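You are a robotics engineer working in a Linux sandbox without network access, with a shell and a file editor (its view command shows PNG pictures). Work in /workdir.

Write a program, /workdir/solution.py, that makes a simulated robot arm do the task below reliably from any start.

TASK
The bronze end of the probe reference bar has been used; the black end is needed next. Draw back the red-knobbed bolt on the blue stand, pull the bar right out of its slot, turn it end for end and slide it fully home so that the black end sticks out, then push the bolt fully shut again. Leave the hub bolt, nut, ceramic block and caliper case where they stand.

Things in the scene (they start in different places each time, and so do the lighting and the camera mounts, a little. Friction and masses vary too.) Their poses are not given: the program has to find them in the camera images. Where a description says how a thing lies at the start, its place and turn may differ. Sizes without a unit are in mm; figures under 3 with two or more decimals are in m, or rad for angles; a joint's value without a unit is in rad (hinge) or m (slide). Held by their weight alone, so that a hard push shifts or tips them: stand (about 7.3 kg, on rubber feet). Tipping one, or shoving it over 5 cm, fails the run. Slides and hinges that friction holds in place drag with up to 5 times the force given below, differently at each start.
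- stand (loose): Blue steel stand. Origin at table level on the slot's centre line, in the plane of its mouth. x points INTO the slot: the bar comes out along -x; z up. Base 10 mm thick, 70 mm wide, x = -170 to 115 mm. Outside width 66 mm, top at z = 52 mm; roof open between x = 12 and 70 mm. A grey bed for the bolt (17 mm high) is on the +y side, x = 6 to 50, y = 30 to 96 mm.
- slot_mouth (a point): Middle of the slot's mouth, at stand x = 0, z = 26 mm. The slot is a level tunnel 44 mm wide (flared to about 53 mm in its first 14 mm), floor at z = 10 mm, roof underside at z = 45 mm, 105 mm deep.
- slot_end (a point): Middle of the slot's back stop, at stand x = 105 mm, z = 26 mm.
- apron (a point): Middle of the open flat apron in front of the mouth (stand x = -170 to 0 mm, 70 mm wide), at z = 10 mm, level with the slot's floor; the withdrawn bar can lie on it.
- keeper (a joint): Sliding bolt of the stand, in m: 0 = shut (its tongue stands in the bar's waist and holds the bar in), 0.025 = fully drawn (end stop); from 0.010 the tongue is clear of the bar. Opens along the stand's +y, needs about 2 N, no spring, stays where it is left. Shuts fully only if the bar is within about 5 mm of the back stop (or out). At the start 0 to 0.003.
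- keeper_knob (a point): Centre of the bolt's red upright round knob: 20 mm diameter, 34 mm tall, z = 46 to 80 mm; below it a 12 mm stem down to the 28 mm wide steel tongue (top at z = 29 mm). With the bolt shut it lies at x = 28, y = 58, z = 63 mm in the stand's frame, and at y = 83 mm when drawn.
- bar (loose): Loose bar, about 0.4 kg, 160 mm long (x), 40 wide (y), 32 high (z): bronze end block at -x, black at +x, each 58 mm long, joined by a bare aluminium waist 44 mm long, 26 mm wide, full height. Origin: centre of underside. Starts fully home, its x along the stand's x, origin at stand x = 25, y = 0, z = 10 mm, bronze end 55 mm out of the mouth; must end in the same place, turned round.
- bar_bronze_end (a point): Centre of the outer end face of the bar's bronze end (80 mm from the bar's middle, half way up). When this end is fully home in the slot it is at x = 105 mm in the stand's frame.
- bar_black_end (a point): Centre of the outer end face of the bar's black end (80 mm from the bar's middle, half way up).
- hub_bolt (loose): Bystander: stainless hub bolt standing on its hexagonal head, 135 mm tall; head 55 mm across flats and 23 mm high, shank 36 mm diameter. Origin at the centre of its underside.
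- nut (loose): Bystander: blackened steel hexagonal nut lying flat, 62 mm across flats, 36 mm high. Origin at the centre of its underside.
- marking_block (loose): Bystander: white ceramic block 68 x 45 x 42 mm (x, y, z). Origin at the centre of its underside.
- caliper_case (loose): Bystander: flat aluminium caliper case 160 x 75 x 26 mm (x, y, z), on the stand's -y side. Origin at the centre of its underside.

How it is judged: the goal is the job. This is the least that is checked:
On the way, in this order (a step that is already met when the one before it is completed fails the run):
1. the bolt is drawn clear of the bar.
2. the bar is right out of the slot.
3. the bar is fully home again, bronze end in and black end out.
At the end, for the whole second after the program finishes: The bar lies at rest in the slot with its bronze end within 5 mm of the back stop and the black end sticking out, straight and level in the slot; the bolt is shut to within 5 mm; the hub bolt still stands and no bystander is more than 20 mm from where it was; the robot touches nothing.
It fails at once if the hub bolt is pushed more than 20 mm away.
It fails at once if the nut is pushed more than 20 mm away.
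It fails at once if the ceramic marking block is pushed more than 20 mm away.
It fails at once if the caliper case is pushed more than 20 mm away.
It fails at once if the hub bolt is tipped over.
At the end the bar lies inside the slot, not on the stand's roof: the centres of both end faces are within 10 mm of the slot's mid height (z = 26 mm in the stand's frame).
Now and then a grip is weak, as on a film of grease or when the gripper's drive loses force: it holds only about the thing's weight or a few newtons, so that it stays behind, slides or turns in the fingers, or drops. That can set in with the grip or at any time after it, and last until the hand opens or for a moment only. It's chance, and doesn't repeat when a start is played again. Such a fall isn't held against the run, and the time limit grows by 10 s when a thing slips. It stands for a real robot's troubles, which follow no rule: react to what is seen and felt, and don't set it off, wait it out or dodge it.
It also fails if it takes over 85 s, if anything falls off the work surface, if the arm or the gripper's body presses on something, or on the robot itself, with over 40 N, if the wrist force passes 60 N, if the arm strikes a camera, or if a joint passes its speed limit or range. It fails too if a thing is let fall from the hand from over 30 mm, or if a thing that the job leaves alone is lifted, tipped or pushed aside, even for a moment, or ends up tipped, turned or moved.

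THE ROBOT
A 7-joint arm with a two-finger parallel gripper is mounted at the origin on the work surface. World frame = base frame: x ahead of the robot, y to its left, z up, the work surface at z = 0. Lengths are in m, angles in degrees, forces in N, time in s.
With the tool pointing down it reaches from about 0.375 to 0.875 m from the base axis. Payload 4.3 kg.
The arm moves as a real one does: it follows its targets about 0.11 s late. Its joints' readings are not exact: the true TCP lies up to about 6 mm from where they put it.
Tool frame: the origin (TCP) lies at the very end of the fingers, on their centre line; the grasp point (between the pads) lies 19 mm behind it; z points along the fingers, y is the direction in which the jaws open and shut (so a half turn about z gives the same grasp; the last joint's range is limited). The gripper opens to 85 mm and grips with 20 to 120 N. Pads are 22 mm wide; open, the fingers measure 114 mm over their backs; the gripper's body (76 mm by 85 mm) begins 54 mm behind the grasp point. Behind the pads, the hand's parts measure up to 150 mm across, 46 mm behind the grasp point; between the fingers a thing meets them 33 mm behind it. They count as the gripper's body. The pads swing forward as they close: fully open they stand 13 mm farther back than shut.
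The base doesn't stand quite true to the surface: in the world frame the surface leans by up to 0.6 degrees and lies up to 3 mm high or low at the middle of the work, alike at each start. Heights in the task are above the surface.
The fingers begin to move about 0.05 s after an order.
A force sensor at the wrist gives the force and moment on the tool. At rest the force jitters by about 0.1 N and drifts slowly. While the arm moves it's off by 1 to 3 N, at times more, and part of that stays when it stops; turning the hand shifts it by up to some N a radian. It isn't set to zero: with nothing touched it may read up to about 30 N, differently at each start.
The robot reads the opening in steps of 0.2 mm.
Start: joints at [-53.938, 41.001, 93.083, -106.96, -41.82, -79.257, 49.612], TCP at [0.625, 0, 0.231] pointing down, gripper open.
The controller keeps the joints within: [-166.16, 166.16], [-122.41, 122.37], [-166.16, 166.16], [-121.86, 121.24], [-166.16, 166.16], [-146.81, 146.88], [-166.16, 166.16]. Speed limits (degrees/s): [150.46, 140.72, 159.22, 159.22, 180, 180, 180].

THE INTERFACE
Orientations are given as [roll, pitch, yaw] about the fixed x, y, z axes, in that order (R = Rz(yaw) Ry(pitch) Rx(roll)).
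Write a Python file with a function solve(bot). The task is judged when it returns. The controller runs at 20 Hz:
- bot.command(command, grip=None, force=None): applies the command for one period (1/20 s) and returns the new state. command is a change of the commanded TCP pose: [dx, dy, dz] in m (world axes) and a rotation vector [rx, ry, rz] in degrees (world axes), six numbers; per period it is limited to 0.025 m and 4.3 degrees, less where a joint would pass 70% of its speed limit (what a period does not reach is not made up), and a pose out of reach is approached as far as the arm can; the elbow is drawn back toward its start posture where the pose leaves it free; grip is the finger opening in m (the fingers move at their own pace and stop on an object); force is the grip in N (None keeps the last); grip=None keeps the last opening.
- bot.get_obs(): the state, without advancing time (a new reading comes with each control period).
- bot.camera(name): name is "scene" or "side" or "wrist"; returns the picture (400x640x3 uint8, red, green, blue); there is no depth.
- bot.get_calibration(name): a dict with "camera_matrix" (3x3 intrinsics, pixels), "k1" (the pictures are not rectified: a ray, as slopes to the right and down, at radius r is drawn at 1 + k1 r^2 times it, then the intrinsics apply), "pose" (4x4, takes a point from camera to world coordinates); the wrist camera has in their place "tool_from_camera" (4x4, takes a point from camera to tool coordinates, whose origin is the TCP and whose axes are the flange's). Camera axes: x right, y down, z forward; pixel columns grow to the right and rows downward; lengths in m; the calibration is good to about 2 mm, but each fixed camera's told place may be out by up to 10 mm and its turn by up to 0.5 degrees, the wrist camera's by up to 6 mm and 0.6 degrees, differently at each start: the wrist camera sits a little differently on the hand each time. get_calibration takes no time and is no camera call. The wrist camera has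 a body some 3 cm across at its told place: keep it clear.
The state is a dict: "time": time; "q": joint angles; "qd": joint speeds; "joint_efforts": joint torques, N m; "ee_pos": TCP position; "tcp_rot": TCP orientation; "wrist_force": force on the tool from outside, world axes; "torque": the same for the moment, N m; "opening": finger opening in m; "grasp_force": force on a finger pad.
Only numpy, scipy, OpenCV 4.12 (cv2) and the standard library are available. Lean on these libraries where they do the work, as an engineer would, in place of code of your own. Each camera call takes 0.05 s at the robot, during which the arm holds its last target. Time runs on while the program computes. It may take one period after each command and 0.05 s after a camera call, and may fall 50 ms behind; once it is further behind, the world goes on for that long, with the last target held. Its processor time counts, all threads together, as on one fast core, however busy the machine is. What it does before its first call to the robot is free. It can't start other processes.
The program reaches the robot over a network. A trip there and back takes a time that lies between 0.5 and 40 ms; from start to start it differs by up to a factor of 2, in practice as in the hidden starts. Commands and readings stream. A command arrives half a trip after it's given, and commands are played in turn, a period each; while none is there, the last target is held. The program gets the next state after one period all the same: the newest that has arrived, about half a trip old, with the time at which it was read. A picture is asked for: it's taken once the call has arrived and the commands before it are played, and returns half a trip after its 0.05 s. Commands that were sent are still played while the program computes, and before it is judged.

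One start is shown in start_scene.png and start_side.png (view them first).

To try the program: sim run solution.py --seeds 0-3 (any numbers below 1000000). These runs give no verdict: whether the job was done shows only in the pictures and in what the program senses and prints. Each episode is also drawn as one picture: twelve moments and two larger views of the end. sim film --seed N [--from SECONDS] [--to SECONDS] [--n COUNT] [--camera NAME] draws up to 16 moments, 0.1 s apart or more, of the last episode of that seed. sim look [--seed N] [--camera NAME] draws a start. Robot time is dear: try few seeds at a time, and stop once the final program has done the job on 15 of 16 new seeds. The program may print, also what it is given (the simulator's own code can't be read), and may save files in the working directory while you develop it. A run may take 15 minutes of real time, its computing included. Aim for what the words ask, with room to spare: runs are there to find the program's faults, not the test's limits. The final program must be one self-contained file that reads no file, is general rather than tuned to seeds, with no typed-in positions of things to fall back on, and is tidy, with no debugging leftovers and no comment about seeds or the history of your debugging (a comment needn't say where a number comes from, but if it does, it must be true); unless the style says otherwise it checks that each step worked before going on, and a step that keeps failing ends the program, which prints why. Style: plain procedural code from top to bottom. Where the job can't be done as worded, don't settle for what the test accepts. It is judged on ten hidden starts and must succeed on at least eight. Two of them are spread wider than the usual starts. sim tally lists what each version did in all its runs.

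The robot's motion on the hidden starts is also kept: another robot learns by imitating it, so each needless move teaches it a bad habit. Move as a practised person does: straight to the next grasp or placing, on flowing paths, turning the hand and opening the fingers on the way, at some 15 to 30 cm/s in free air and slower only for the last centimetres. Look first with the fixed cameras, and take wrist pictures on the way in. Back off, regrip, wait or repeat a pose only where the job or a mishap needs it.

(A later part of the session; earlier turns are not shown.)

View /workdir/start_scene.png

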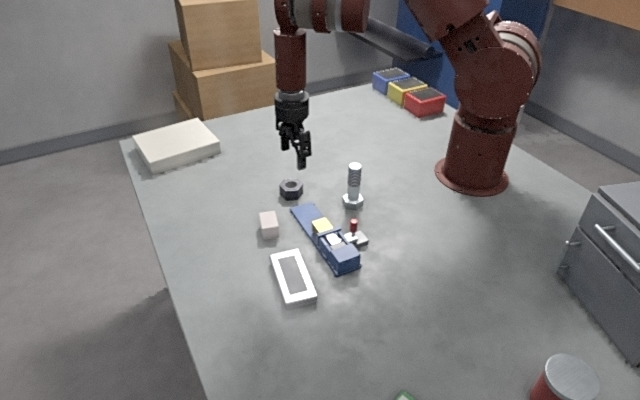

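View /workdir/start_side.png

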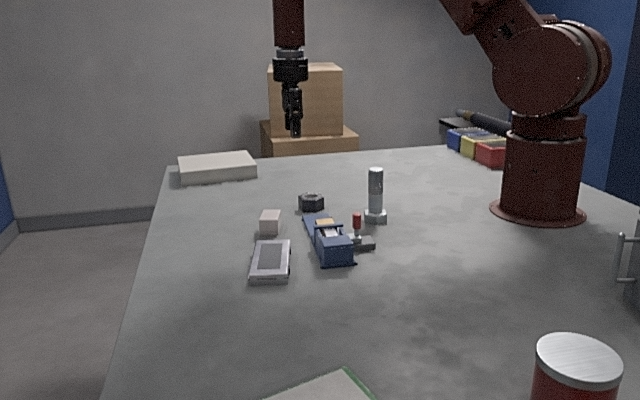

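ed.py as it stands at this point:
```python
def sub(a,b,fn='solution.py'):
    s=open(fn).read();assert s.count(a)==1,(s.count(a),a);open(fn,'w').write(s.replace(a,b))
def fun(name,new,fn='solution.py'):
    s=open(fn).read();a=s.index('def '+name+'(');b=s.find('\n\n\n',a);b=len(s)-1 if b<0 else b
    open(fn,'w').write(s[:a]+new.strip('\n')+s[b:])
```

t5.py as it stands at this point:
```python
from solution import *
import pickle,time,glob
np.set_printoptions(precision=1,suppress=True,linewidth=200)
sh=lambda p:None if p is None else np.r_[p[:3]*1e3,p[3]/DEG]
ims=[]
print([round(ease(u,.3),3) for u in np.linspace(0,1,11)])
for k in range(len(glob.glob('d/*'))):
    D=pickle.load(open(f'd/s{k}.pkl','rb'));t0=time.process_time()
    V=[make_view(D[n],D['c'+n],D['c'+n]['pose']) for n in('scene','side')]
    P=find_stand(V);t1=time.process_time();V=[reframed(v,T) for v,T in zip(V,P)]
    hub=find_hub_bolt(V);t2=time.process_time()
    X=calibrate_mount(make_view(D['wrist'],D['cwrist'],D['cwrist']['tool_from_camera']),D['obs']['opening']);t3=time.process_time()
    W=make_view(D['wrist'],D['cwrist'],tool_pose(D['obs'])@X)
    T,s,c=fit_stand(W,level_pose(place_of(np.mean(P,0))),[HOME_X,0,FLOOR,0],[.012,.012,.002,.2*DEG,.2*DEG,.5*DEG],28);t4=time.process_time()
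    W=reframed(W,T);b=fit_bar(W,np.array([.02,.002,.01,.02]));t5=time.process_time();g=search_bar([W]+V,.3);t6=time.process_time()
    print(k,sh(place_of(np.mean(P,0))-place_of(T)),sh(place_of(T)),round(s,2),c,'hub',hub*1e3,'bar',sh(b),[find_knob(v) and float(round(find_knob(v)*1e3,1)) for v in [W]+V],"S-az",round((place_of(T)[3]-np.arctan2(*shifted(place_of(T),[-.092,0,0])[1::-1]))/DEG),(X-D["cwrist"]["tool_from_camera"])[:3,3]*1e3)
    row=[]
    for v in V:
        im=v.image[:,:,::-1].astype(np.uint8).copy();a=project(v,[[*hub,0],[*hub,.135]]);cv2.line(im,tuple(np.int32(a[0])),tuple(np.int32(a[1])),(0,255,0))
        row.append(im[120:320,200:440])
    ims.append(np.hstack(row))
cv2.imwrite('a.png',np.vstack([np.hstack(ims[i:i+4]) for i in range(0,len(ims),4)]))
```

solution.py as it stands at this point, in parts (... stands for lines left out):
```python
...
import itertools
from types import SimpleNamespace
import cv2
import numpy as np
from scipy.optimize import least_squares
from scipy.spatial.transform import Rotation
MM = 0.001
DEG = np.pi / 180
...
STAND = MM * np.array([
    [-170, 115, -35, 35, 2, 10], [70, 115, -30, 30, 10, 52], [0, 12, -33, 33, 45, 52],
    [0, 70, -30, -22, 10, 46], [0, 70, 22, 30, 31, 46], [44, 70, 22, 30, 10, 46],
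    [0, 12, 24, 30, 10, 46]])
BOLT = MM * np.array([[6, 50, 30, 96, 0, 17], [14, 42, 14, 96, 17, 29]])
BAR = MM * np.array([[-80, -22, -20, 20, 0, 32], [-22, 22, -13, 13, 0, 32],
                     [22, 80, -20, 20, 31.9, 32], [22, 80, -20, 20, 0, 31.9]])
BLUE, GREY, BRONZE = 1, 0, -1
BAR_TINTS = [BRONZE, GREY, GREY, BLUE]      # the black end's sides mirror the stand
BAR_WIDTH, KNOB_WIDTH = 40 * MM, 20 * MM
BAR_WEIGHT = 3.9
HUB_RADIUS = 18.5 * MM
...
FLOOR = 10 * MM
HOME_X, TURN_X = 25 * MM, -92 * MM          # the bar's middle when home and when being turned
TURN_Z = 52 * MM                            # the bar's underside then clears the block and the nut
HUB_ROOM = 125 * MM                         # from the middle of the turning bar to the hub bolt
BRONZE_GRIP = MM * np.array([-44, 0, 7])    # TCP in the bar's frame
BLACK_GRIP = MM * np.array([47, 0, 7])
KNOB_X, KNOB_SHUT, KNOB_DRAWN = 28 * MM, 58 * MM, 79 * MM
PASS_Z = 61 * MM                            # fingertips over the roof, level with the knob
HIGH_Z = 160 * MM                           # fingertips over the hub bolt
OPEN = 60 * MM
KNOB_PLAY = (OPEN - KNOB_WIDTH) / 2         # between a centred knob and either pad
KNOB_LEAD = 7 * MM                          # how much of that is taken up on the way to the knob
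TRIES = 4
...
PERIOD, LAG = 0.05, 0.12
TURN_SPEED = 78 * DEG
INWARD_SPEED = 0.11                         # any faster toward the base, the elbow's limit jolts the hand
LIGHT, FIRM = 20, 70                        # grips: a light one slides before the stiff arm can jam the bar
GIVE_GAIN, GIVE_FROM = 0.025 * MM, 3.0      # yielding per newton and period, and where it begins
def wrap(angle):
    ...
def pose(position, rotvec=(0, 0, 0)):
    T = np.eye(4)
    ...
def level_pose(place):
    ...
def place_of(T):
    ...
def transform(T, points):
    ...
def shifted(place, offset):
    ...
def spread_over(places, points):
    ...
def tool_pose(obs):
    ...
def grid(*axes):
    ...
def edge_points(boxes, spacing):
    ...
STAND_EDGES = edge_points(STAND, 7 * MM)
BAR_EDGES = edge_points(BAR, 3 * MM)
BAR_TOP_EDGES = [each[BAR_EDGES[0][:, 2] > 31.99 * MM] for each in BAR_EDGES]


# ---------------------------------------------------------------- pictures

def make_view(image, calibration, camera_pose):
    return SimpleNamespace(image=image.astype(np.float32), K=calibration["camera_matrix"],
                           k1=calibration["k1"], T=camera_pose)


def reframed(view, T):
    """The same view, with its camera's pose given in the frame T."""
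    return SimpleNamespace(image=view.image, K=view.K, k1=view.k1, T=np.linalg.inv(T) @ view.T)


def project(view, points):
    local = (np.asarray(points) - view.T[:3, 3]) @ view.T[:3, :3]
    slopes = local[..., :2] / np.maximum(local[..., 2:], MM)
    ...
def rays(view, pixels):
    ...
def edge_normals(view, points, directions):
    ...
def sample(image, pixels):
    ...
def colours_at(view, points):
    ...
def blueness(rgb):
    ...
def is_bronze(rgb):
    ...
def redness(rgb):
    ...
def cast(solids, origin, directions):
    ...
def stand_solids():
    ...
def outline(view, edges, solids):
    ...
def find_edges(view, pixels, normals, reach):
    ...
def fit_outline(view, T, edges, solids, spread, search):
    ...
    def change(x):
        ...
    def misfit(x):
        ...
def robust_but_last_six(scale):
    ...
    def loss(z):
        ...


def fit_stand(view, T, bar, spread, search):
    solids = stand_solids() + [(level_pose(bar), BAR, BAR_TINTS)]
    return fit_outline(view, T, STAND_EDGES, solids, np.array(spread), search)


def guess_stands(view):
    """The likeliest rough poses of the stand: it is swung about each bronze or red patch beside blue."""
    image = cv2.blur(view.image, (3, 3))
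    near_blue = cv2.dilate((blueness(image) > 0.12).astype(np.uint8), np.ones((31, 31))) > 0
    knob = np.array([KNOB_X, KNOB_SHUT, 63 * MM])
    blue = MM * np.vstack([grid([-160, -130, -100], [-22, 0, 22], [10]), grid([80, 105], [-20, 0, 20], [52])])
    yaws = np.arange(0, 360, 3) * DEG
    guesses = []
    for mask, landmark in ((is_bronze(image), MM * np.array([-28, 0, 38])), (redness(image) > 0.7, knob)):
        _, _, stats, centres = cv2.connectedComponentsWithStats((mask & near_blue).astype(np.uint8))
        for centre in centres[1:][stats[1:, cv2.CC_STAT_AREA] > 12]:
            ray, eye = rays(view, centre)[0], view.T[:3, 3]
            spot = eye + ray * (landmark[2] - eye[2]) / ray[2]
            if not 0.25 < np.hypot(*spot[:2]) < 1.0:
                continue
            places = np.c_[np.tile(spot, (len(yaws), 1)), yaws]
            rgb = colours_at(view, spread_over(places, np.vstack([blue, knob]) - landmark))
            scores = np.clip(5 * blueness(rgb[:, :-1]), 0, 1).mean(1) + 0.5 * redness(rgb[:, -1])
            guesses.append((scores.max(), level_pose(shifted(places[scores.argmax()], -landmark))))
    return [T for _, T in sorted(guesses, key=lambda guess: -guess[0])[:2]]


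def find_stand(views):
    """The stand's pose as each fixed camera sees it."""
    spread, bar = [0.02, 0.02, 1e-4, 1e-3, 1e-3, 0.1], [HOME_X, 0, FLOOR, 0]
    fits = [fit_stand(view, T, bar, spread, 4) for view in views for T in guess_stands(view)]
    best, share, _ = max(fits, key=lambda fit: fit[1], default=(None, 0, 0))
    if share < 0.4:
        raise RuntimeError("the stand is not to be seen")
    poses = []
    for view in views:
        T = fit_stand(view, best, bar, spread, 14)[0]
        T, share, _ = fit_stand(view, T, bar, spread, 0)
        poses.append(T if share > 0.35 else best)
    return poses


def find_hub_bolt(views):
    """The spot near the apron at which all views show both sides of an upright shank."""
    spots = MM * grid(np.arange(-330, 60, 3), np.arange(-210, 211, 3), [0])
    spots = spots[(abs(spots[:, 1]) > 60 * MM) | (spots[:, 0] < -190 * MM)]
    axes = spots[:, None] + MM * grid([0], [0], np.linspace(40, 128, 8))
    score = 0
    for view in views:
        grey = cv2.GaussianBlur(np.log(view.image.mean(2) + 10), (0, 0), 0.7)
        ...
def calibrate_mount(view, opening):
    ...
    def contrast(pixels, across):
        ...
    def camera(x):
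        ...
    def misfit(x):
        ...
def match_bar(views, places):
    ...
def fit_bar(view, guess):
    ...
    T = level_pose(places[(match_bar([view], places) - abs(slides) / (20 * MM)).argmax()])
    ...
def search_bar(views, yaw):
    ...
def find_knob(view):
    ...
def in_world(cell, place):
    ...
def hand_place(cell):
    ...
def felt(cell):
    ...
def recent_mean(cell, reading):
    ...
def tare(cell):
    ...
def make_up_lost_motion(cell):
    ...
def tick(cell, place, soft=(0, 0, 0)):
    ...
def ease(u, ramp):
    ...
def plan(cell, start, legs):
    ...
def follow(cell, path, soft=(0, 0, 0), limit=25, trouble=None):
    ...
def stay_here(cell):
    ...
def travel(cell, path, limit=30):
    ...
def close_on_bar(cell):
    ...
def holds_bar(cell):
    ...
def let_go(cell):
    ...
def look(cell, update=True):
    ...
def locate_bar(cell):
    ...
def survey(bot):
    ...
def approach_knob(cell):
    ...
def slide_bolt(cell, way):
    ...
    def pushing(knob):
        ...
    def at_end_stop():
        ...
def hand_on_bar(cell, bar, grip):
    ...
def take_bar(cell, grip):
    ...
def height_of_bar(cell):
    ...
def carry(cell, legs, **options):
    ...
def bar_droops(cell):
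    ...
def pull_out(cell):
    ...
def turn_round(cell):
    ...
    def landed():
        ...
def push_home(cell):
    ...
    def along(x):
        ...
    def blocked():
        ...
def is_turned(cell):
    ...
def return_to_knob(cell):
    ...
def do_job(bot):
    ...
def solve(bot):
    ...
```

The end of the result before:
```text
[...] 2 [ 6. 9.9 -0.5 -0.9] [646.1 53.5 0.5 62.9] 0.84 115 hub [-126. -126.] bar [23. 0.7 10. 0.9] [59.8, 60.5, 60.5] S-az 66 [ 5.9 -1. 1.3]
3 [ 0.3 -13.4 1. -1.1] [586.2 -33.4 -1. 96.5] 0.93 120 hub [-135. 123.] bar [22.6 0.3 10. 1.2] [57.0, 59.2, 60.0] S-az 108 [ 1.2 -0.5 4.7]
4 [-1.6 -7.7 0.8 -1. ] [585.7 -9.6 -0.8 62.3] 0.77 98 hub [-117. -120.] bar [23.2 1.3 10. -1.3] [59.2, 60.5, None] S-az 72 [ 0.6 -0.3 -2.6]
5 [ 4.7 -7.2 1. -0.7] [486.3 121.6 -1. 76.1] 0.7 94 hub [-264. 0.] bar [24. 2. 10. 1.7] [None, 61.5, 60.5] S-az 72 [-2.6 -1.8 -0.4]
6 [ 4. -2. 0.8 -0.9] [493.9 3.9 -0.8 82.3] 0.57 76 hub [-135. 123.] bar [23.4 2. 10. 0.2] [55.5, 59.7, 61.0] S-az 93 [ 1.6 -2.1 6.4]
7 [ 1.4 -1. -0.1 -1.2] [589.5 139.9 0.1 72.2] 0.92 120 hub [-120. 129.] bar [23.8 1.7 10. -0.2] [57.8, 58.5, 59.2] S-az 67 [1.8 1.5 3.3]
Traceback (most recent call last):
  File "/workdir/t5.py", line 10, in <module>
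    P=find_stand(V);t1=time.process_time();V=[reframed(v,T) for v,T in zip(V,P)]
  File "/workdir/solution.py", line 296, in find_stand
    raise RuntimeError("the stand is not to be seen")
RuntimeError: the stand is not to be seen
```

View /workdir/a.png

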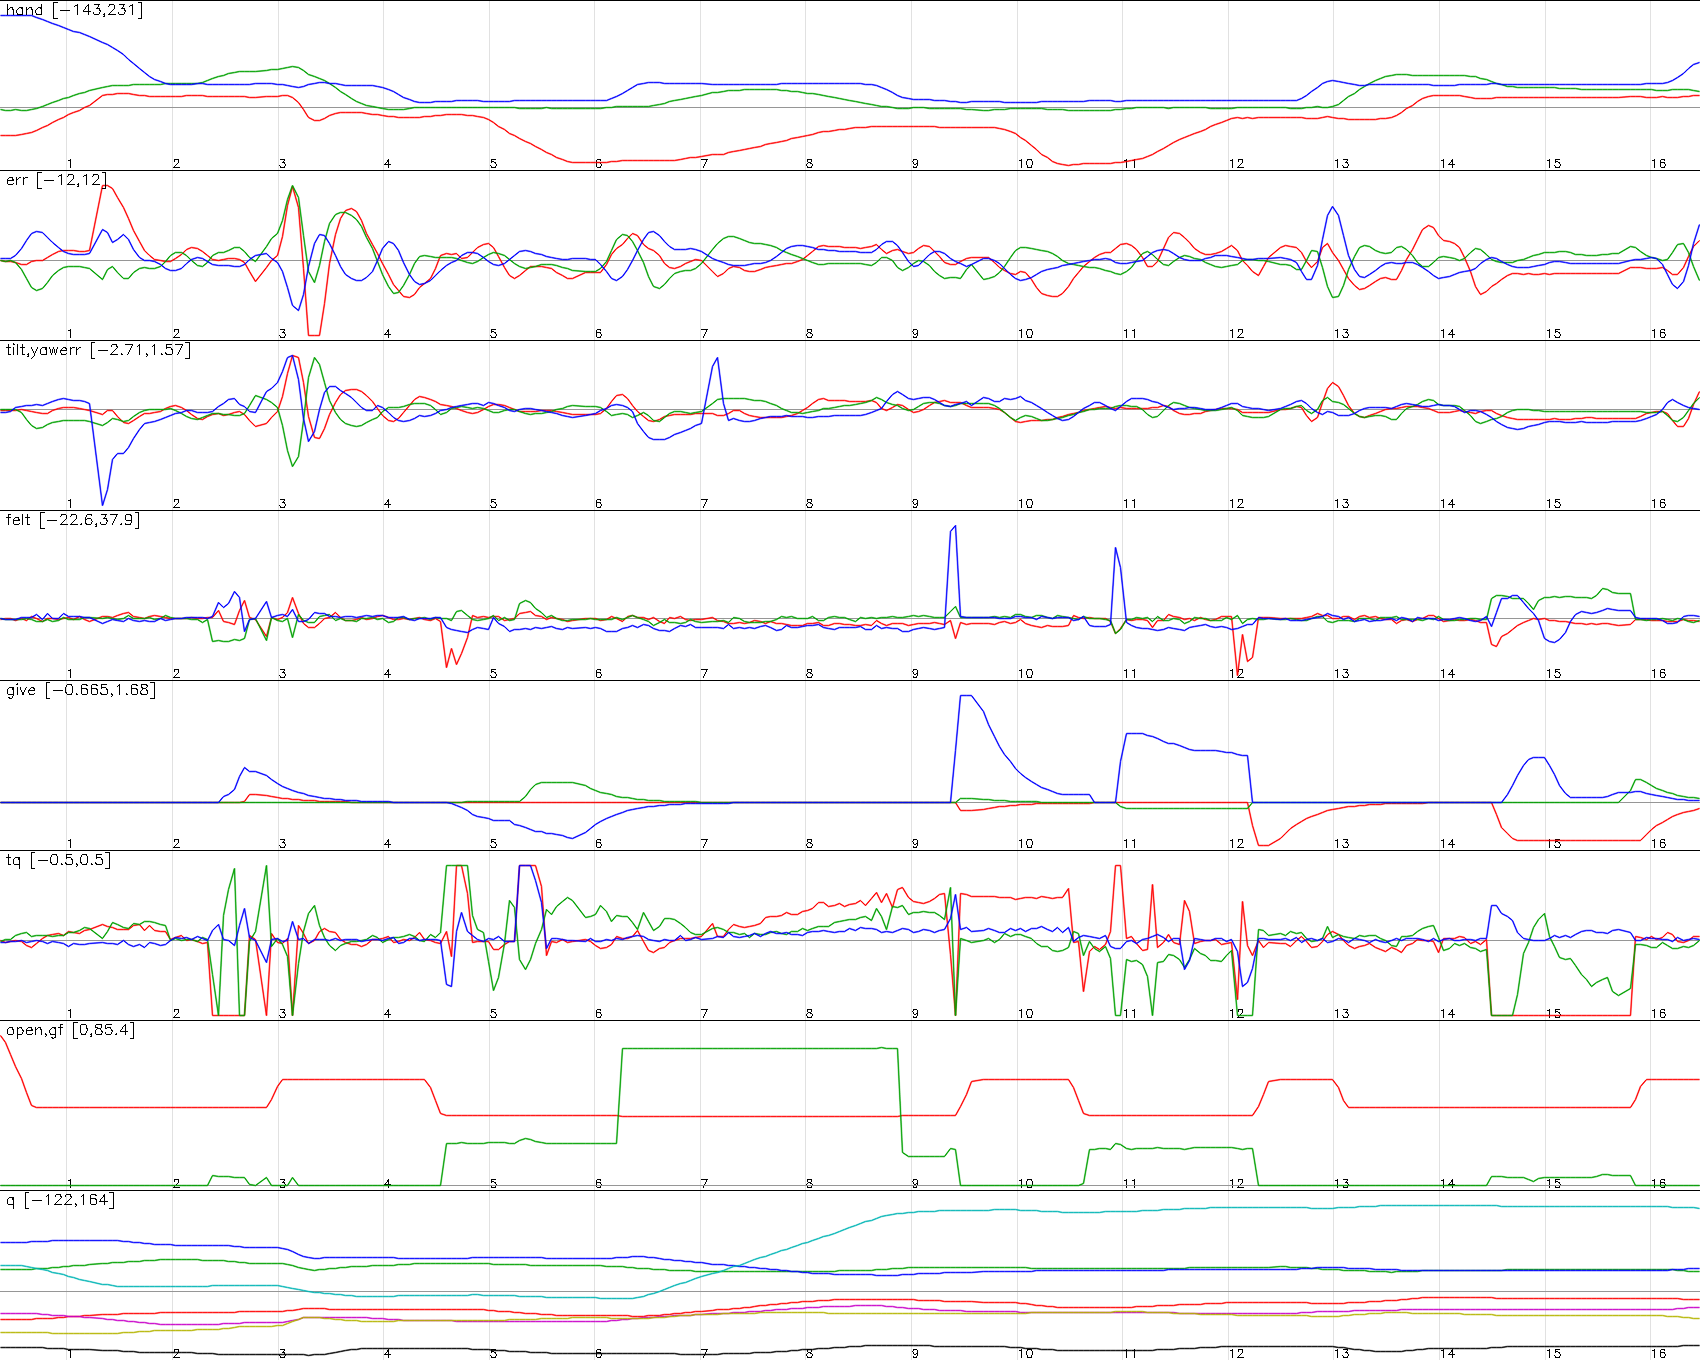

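```bash
cd /workdir; ls d | wc -l; cat > t7.py <<'E'
from solution import *
import pickle,glob
np.set_printoptions(precision=0,suppress=True,linewidth=200)
ims=[]
for k in range(len(glob.glob('d/*'))):
    D=pickle.load(open(f'd/s{k}.pkl','rb'))
    V=[make_view(D[n],D['c'+n],D['c'+n]['pose']) for n in('scene','side')]
    print(k,[[(round(f[1],2),(place_of(f[0])*[1e3,1e3,0,57.3])[[0,1,3]].astype(int).tolist()) for f in [fit_stand(v,T,[HOME_X,0,FLOOR,0],[0.02, 0.02, 1e-4, 1e-3, 1e-3, 0.1],4) for T in guess_stands(v)]] for v in V])
    ims.append(cv2.resize(D['scene'][:,:,::-1],(320,200)))
    if k==8:cv2.imwrite('b.png',np.hstack([D[n][:,:,::-1] for n in('scene','side','wrist')]))
E
python3 t7.py
```

View /workdir/b.png

```text
32
0 [[(0.92, [626, 29, 56]), (0.9, [625, 29, 56])], [(0.47, [652, 43, 72]), (0.0, [-54, -497, 42])]]
1 [[(0.77, [506, 260, 120]), (0.79, [506, 260, 120])], [(0.94, [499, 259, 120]), (0.87, [500, 261, 119])]]
2 [[(0.9, [646, 64, 62]), (0.07, [-470, -707, 55])], [(0.24, [-623, -542, -126]), (0.8, [657, 62, 61])]]
3 [[(0.98, [590, -37, 95]), (0.98, [590, -37, 95])], [(0.93, [582, -54, 95]), (0.35, [-318, -170, -93])]]
4 [[(0.87, [577, -26, 61]), (0.89, [577, -24, 61])], [(0.32, [-303, -160, -95]), (0.43, [599, -12, 67])]]
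5 [[(0.95, [489, 105, 75]), (0.94, [490, 105, 75])], [(0.23, [-695, -632, -124]), (0.94, [492, 123, 75])]]
6 [[(0.91, [504, 0, 82]), (0.92, [504, -1, 81])], [(0.91, [491, 5, 81]), (0.0, [-246, -184, 2])]]
7 [[(0.99, [583, 140, 71]), (0.98, [583, 139, 71])], [(0.33, [-298, -162, -94]), (0.92, [598, 137, 71])]]
8 [[(0.26, [-585, -871, 51]), (0.27, [-644, -302, -91])], [(0.39, [-433, -313, -130]), (0.33, [639, 113, 96])]]
9 [[(0.95, [549, 69, 76]), (0.95, [549, 69, 76])], [(0.31, [-331, -204, -101]), (0.72, [549, 40, 76])]]
10 [[(0.11, [-566, -781, 53]), (0.89, [579, -27, 57])], [(0.52, [604, -19, 66]), (0.02, [-241, -163, -4])]]
11 [[(0.95, [519, -76, 114]), (0.96, [519, -77, 114])], [(0.93, [514, -74, 115]), (0.01, [-258, -175, -2])]]
12 [[(0.98, [622, 110, 90]), (0.98, [621, 110, 90])], [(0.1, [-721, -645, -128]), (0.96, [621, 112, 90])]]
13 [[(0.93, [537, -91, 87]), (0.94, [536, -90, 87])], [(0.72, [536, -87, 87]), (0.01, [-257, -174, -2])]]
14 [[(0.2, [-496, -693, 50]), (0.26, [550, 67, 64])], [(0.0, [-286, -221, -3]), (0.28, [544, 52, 66])]]
15 [[(0.92, [551, 57, 106]), (0.24, [-416, -637, 50])], [(0.91, [546, 66, 106]), (0.93, [547, 66, 105])]]
16 [[(0.97, [552, 148, 79]), (0.97, [552, 146, 79])], [(0.1, [-713, -653, -128]), (0.96, [573, 160, 79])]]
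17 [[(0.9, [557, -43, 89]), (0.09, [-478, -715, 53])], [(0.01, [-317, -285, 1]), (0.82, [547, -107, 90])]]
18 [[(0.11, [-507, -749, 54]), (0.64, [654, 97, 78])], [(0.29, [-661, -567, -125]), (0.89, [653, 98, 78])]]
19 [[(0.32, [-460, -683, 55]), (0.11, [-682, -330, -67])], [(0.54, [521, -36, 101]), (0.0, [-43, -503, 39])]]
20 [[(0.96, [669, 93, 104]), (0.95, [669, 93, 104])], [(0.97, [675, 76, 104]), (0.32, [-313, -166, -89])]]
21 [[(0.87, [540, 130, 56]), (0.84, [540, 130, 56])], [(0.62, [534, 114, 62]), (0.03, [-244, -167, -3])]]
22 [[(0.94, [646, 24, 98]), (0.94, [647, 24, 98])], [(0.89, [662, 16, 97]), (0.01, [-259, -203, -3])]]
23 [[(0.88, [487, 150, 112]), (0.87, [488, 150, 111])], [(0.26, [-709, -650, -124]), (0.88, [496, 165, 111])]]
24 [[(0.95, [534, 89, 120]), (0.96, [534, 89, 121])], [(0.89, [535, 86, 120]), (0.29, [-730, -642, -124])]]
25 [[(0.91, [501, 35, 80]), (0.9, [500, 35, 80])], [(0.18, [-686, -578, -125]), (0.21, [-307, -152, -103])]]
26 [[(0.97, [534, 175, 70]), (0.98, [534, 175, 70])], [(0.95, [541, 179, 70]), (0.03, [-58, -518, 38])]]
27 [[(0.9, [549, 117, 65]), (0.91, [549, 116, 65])], [(0.16, [-689, -607, -125]), (0.28, [-282, -128, -99])]]
28 [[(0.19, [-519, -719, 53]), (0.93, [678, -85, 100])], [(0.88, [683, -79, 100]), (0.01, [-269, -192, -5])]]
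29 [[(0.97, [483, -34, 95]), (0.95, [483, -34, 95])], [(0.93, [503, -25, 95]), (0.17, [-430, -845, 51])]]
30 [[(0.96, [502, 58, 69]), (0.09, [-468, -719, 55])], [(0.92, [492, 21, 70]), (0.04, [-250, -167, -4])]]
31 [[(0.94, [645, -104, 67]), (0.16, [-503, -708, 54])], [(0.0, [-242, -201, 3]), (0.66, [661, -106, 73])]]
```

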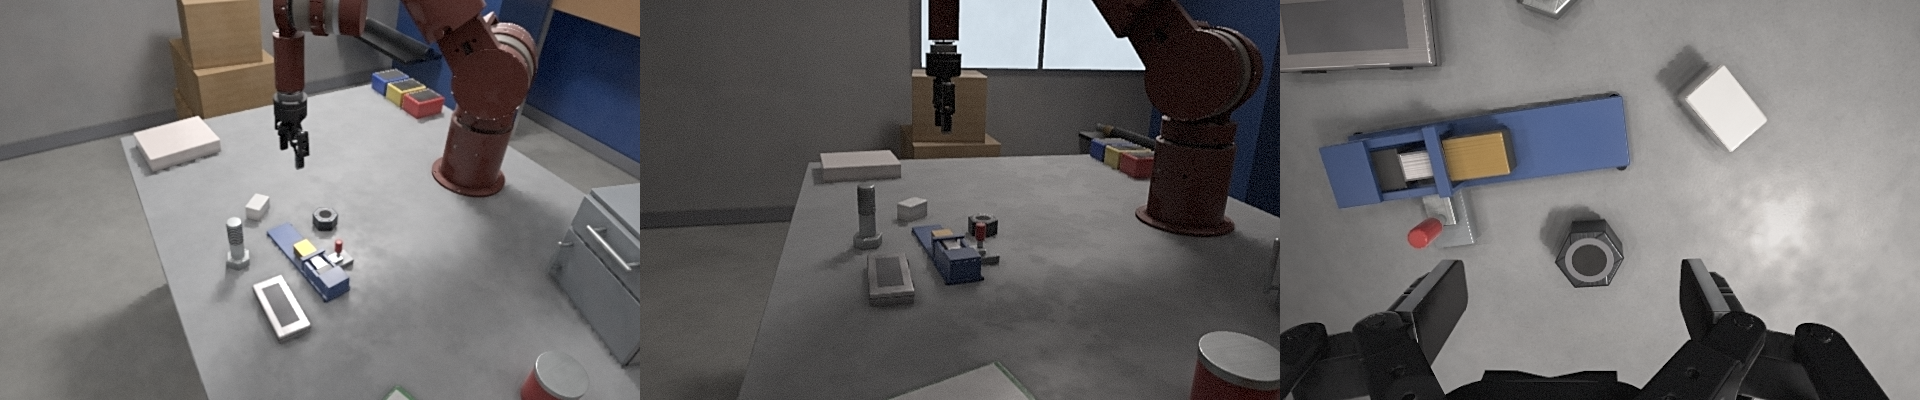

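```bash
cd /workdir; python3 - <<'E'
from ed import *
fun('make_view','''
def make_view(image, calibration, camera_pose):
    """A picture, balanced so that the work surface is a middling grey, with its camera."""
    surface = np.percentile(image[100:300:8, 160:480:8], 65, axis=(0, 1))
    gain = 140 / surface if np.ptp(surface) < 0.15 * surface.max() else 140 / surface.mean()
    return SimpleNamespace(image=image * np.float32(gain), K=calibration["camera_matrix"],
                           k1=calibration["k1"], T=camera_pose)
''')
fun('guess_stands','''
def guess_stands(view):
    """The likeliest rough poses of the stand: it is swung about each bronze or red patch beside blue."""
    image = cv2.blur(view.image, (3, 3))
    near_blue = cv2.dilate((blueness(image) > 0.08).astype(np.uint8), np.ones((31, 31))) > 0
    knob = np.array([KNOB_X, KNOB_SHUT, 63 * MM])
    inside = MM * np.vstack([grid([-160, -130, -100], [-25, 0, 25], [10]), grid([80, 105], [-22, 0, 22], [52])])
    outside = MM * grid([-160, -130, -100], [-50, 50], [10])
    yaws = np.arange(0, 360, 2) * DEG
    guesses = []
    for mask, landmark in ((is_bronze(image), MM * np.array([-28, 0, 38])), (redness(image) > 0.6, knob)):
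        _, _, stats, centres = cv2.connectedComponentsWithStats((mask & near_blue).astype(np.uint8))
        for centre in centres[1:][stats[1:, cv2.CC_STAT_AREA] > 10]:
            ray, eye = rays(view, centre)[0], view.T[:3, 3]
            spot = eye + ray * (landmark[2] - eye[2]) / ray[2]
            if spot[0] < 0.15 or not 0.25 < np.hypot(*spot[:2]) < 1.0:
                continue
            places = np.c_[np.tile(spot, (len(yaws), 1)), yaws]
            on, off, red = [colours_at(view, spread_over(places, points - landmark))
                            for points in (inside, outside, knob[None])]
            scores = (np.clip(8 * blueness(on), 0, 1).mean(1) - 0.5 * np.clip(8 * blueness(off), 0, 1).mean(1)
                      + 0.3 * redness(red[:, 0]))
            guesses.append((scores.max(), level_pose(shifted(places[scores.argmax()], -landmark))))
    return [T for _, T in sorted(guesses, key=lambda guess: -guess[0])[:2]]
''')
fun('find_stand','''
def find_stand(views):
    """The stand's pose as each fixed camera sees it."""
    def refine(view, T, search):
        spread, bar = [0.02, 0.02, 1e-4, 1e-3, 1e-3, 0.1], [HOME_X, 0, FLOOR, 0]
        fit = fit_stand(view, T, bar, spread, search)
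        return fit if fit[1] > 0.8 else fit_stand(view, fit[0], bar, spread, 2)

    def best_of(fits):
        return max(fits, key=lambda fit: fit[1], default=(None, 0))[:2]

    found = [best_of([refine(view, T, 4) for T in guess_stands(view)]) for view in views]
    best, share = best_of(found)
    if share < 0.4:
        raise RuntimeError("the stand is not to be seen")
    found = [fit if fit[1] > 0.8 else best_of([fit, refine(view, best, 14)]) for view, fit in zip(views, found)]
    return [T if share > 0.4 and np.linalg.norm((T - best)[:3, 3]) < 0.08 else best for T, share in found]
''')
E
python3 t7.py;OMP_NUM_THREADS=1 python3 t5.py | tail -n +2 | sed 's/  */ /g'
```

View /workdir/a.png

```text
0 [[(0.89, [626, 29, 56]), (0.94, [626, 29, 56])], [(0.48, [652, 43, 73])]]
1 [[(0.84, [505, 259, 121]), (0.78, [506, 260, 120])], [(0.94, [499, 259, 120]), (0.93, [499, 260, 119])]]
2 [[(0.94, [646, 64, 61]), (0.92, [646, 64, 61])], [(0.46, [664, 60, 72])]]
3 [[(0.98, [590, -37, 95]), (0.98, [590, -37, 95])], [(0.95, [582, -55, 95])]]
4 [[(0.84, [577, -24, 61]), (0.8, [576, -24, 61])], [(0.46, [599, -12, 67])]]
5 [[(0.94, [490, 105, 75]), (0.94, [490, 105, 76])], [(0.97, [492, 123, 75])]]
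6 [[(0.89, [504, 0, 82]), (0.9, [504, -1, 81])], [(0.88, [491, 5, 80])]]
7 [[(0.99, [583, 140, 71]), (0.98, [583, 139, 71])], [(0.84, [598, 138, 71]), (0.78, [597, 137, 71])]]
8 [[(0.41, [647, 129, 96]), (0.43, [648, 128, 96])], [(0.58, [639, 114, 96]), (0.57, [639, 113, 96])]]
9 [[(0.93, [549, 69, 76]), (0.93, [549, 70, 76])], [(0.61, [548, 39, 76])]]
10 [[(0.89, [579, -26, 58]), (0.91, [579, -25, 58])], [(0.31, [606, -19, 72])]]
11 [[(0.94, [519, -77, 114]), (0.96, [519, -77, 114])], [(0.91, [514, -74, 115]), (0.95, [514, -73, 114])]]
12 [[(0.98, [621, 110, 91]), (0.98, [622, 110, 91])], [(0.98, [621, 112, 90]), (0.98, [621, 112, 89])]]
13 [[(0.97, [537, -89, 87]), (0.94, [536, -90, 87])], [(0.77, [537, -86, 87])]]
14 [[(0.21, [551, 68, 64]), (0.19, [550, 66, 65])], [(0.34, [546, 52, 66]), (0.17, [525, 0, -113])]]
15 [[(0.91, [550, 57, 106]), (0.92, [550, 57, 106])], [(0.91, [546, 66, 106]), (0.86, [547, 68, 105])]]
16 [[(0.99, [552, 147, 79]), (0.98, [551, 147, 79])], [(0.97, [573, 161, 79])]]
17 [[(0.9, [557, -44, 89]), (0.87, [556, -43, 89])], [(0.72, [546, -108, 90])]]
18 [[(0.55, [654, 99, 78]), (0.53, [653, 97, 78])], [(0.86, [653, 98, 78])]]
19 [[(0.46, [513, -24, 101]), (0.46, [513, -24, 101])], [(0.45, [521, -36, 100]), (0.26, [531, -93, -79])]]
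20 [[(0.95, [670, 93, 104]), (0.96, [669, 93, 104])], [(0.97, [675, 76, 104])]]
21 [[(0.91, [540, 130, 57]), (0.85, [540, 130, 56])], [(0.77, [526, 117, 56])]]
22 [[(0.92, [646, 25, 97]), (0.92, [646, 24, 97])], [(0.92, [662, 16, 97])]]
23 [[(0.88, [488, 150, 111]), (0.89, [487, 150, 112])], [(0.83, [496, 165, 111]), (0.85, [496, 164, 111])]]
24 [[(0.92, [534, 89, 120]), (0.98, [534, 89, 121])], [(0.88, [535, 86, 119]), (0.87, [536, 87, 118])]]
25 [[(0.91, [500, 34, 80]), (0.9, [500, 35, 80])], [(0.72, [512, 55, 79])]]
26 [[(0.95, [534, 175, 70]), (0.96, [534, 175, 70])], [(0.94, [541, 179, 70])]]
27 [[(0.89, [549, 116, 65]), (0.9, [549, 116, 65])], [(0.58, [564, 156, 66]), (0.6, [564, 155, 66])]]
28 [[(0.92, [678, -85, 100]), (0.9, [678, -84, 100])], [(0.9, [683, -81, 100])]]
29 [[(0.95, [483, -33, 95]), (0.96, [483, -34, 95])], [(0.9, [503, -25, 95]), (0.16, [646, -722, -44])]]
30 [[(0.97, [502, 58, 69]), (0.97, [502, 58, 69])], [(0.92, [492, 21, 70])]]
31 [[(0.94, [645, -104, 67]), (0.94, [645, -104, 68])], [(0.67, [661, -106, 73])]]
0 [-2.2 -2.8 0.7 -1. ] [635.4 41.5 -0.7 57.7] 0.9 130 hub [-252. 0.] bar [24.5 0.8 10. 0.5] [58.5, 60.7, 56.5] S-az 61 [ 4.7 -2.2 4. ]
1 [10.8 -5.6 0.3 -1.3] [491.7 265.3 -0.3 122.1] 0.57 64 hub [-123. -120.] bar [22.6 0.5 10.2 0.9] [None, 57.8, 59.0] S-az 103 [3.9 3.6 2.7]
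2 [ 5.7 9.8 -0.4 -0.9] [646.1 53.6 0.4 62.9] 0.83 114 hub [-126. -126.] bar [23. 0.7 10. 0.9] [60.0, 60.0, 60.5] S-az 66 [ 5.9 -1. 1.3]
3 [ 0.3 -13.3 1.1 -1. ] [586.2 -33.3 -1.1 96.5] 0.93 120 hub [-135. 123.] bar [22.5 0.3 10. 1.1] [57.2, 59.0, 59.7] S-az 108 [ 1.2 -0.5 4.7]
4 [-1.1 -7.8 0.7 -1.2] [585.5 -9.7 -0.7 62.4] 0.76 97 hub [-114. -120.] bar [23.5 1.2 9.9 -1.5] [59.2, 61.2, None] S-az 72 [ 0.6 -0.3 -2.6]
5 [ 5. -7.3 1. -0.7] [486.3 121.6 -1. 76.1] 0.68 91 hub [-252. -3.] bar [24. 2. 10. 1.7] [None, 62.3, 60.5] S-az 72 [-2.6 -1.8 -0.4]
6 [ 4. -1.9 0.8 -0.9] [493.9 3.9 -0.8 82.2] 0.57 76 hub [-120. 117.] bar [23.4 1.9 10. 0.2] [55.5, 60.2, 60.5] S-az 93 [ 1.6 -2.1 6.4]
7 [ 1.6 -1. 0. -1.1] [589.4 140. -0. 72.2] 0.9 118 hub [-117. 129.] bar [23.8 1.8 10. -0.2] [57.8, 58.5, 59.0] S-az 67 [1.8 1.5 3.3]
8 [ 7.7 -11.2 -0.6 -1. ] [635.8 132.8 0.6 97.6] 0.96 166 hub [-117. -144.] bar [23.9 1. 10. 0.2] [60.2, 59.5, 61.0] S-az 94 [ 4.1 -0.6 3.7]
9 [ 1.7 -15.4 1.5 -0.8] [547.8 70.1 -1.5 77.2] 0.87 116 hub [ -99. -129.] bar [23.7 0.5 10. 1.1] [58.2, 58.2, None] S-az 79 [-0.6 0.6 -3.5]
10 [ 1.1 -7. 1.1 -0.7] [585.7 -13.7 -1.1 59.4] 0.76 100 hub [-120. 120.] bar [24.4 0.8 10. 0.7] [61.5, 61.7, 61.5] S-az 69 [5.4 0.4 2.3]
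11 [-1.3 -8.4 1.2 -1. ] [518.4 -67. -1.2 115.6] 0.87 121 hub [-120. -114.] bar [24. 0.8 10. 0.9] [57.2, 58.7, 60.8] S-az 131 [ 4. -2.8 1.4]
12 [ -1.2 -15.3 -0.3 -1.1] [623.2 126.5 0.3 91.6] 0.95 126 hub [-258. 0.] bar [23.7 0.1 10. 0.5] [59.3, 61.0, 60.8] S-az 88 [ 0.6 -5.3 2.7]
13 [ -3.6 -14.8 3. -0.7] [540.6 -73.7 -3. 88.2] 0.66 86 hub [-234. -12.] bar [25. -0.6 10. 1.8] [59.5, 60.5, 61.7] S-az 105 [ 1.1 -0.9 3.9]
Traceback (most recent call last):
  File "/workdir/t5.py", line 10, in <module>
    P=find_stand(V);t1=time.process_time();V=[reframed(v,T) for v,T in zip(V,P)]
  File "/workdir/solution.py", line 309, in find_stand
    raise RuntimeError("the stand is not to be seen")
RuntimeError: the stand is not to be seen
```

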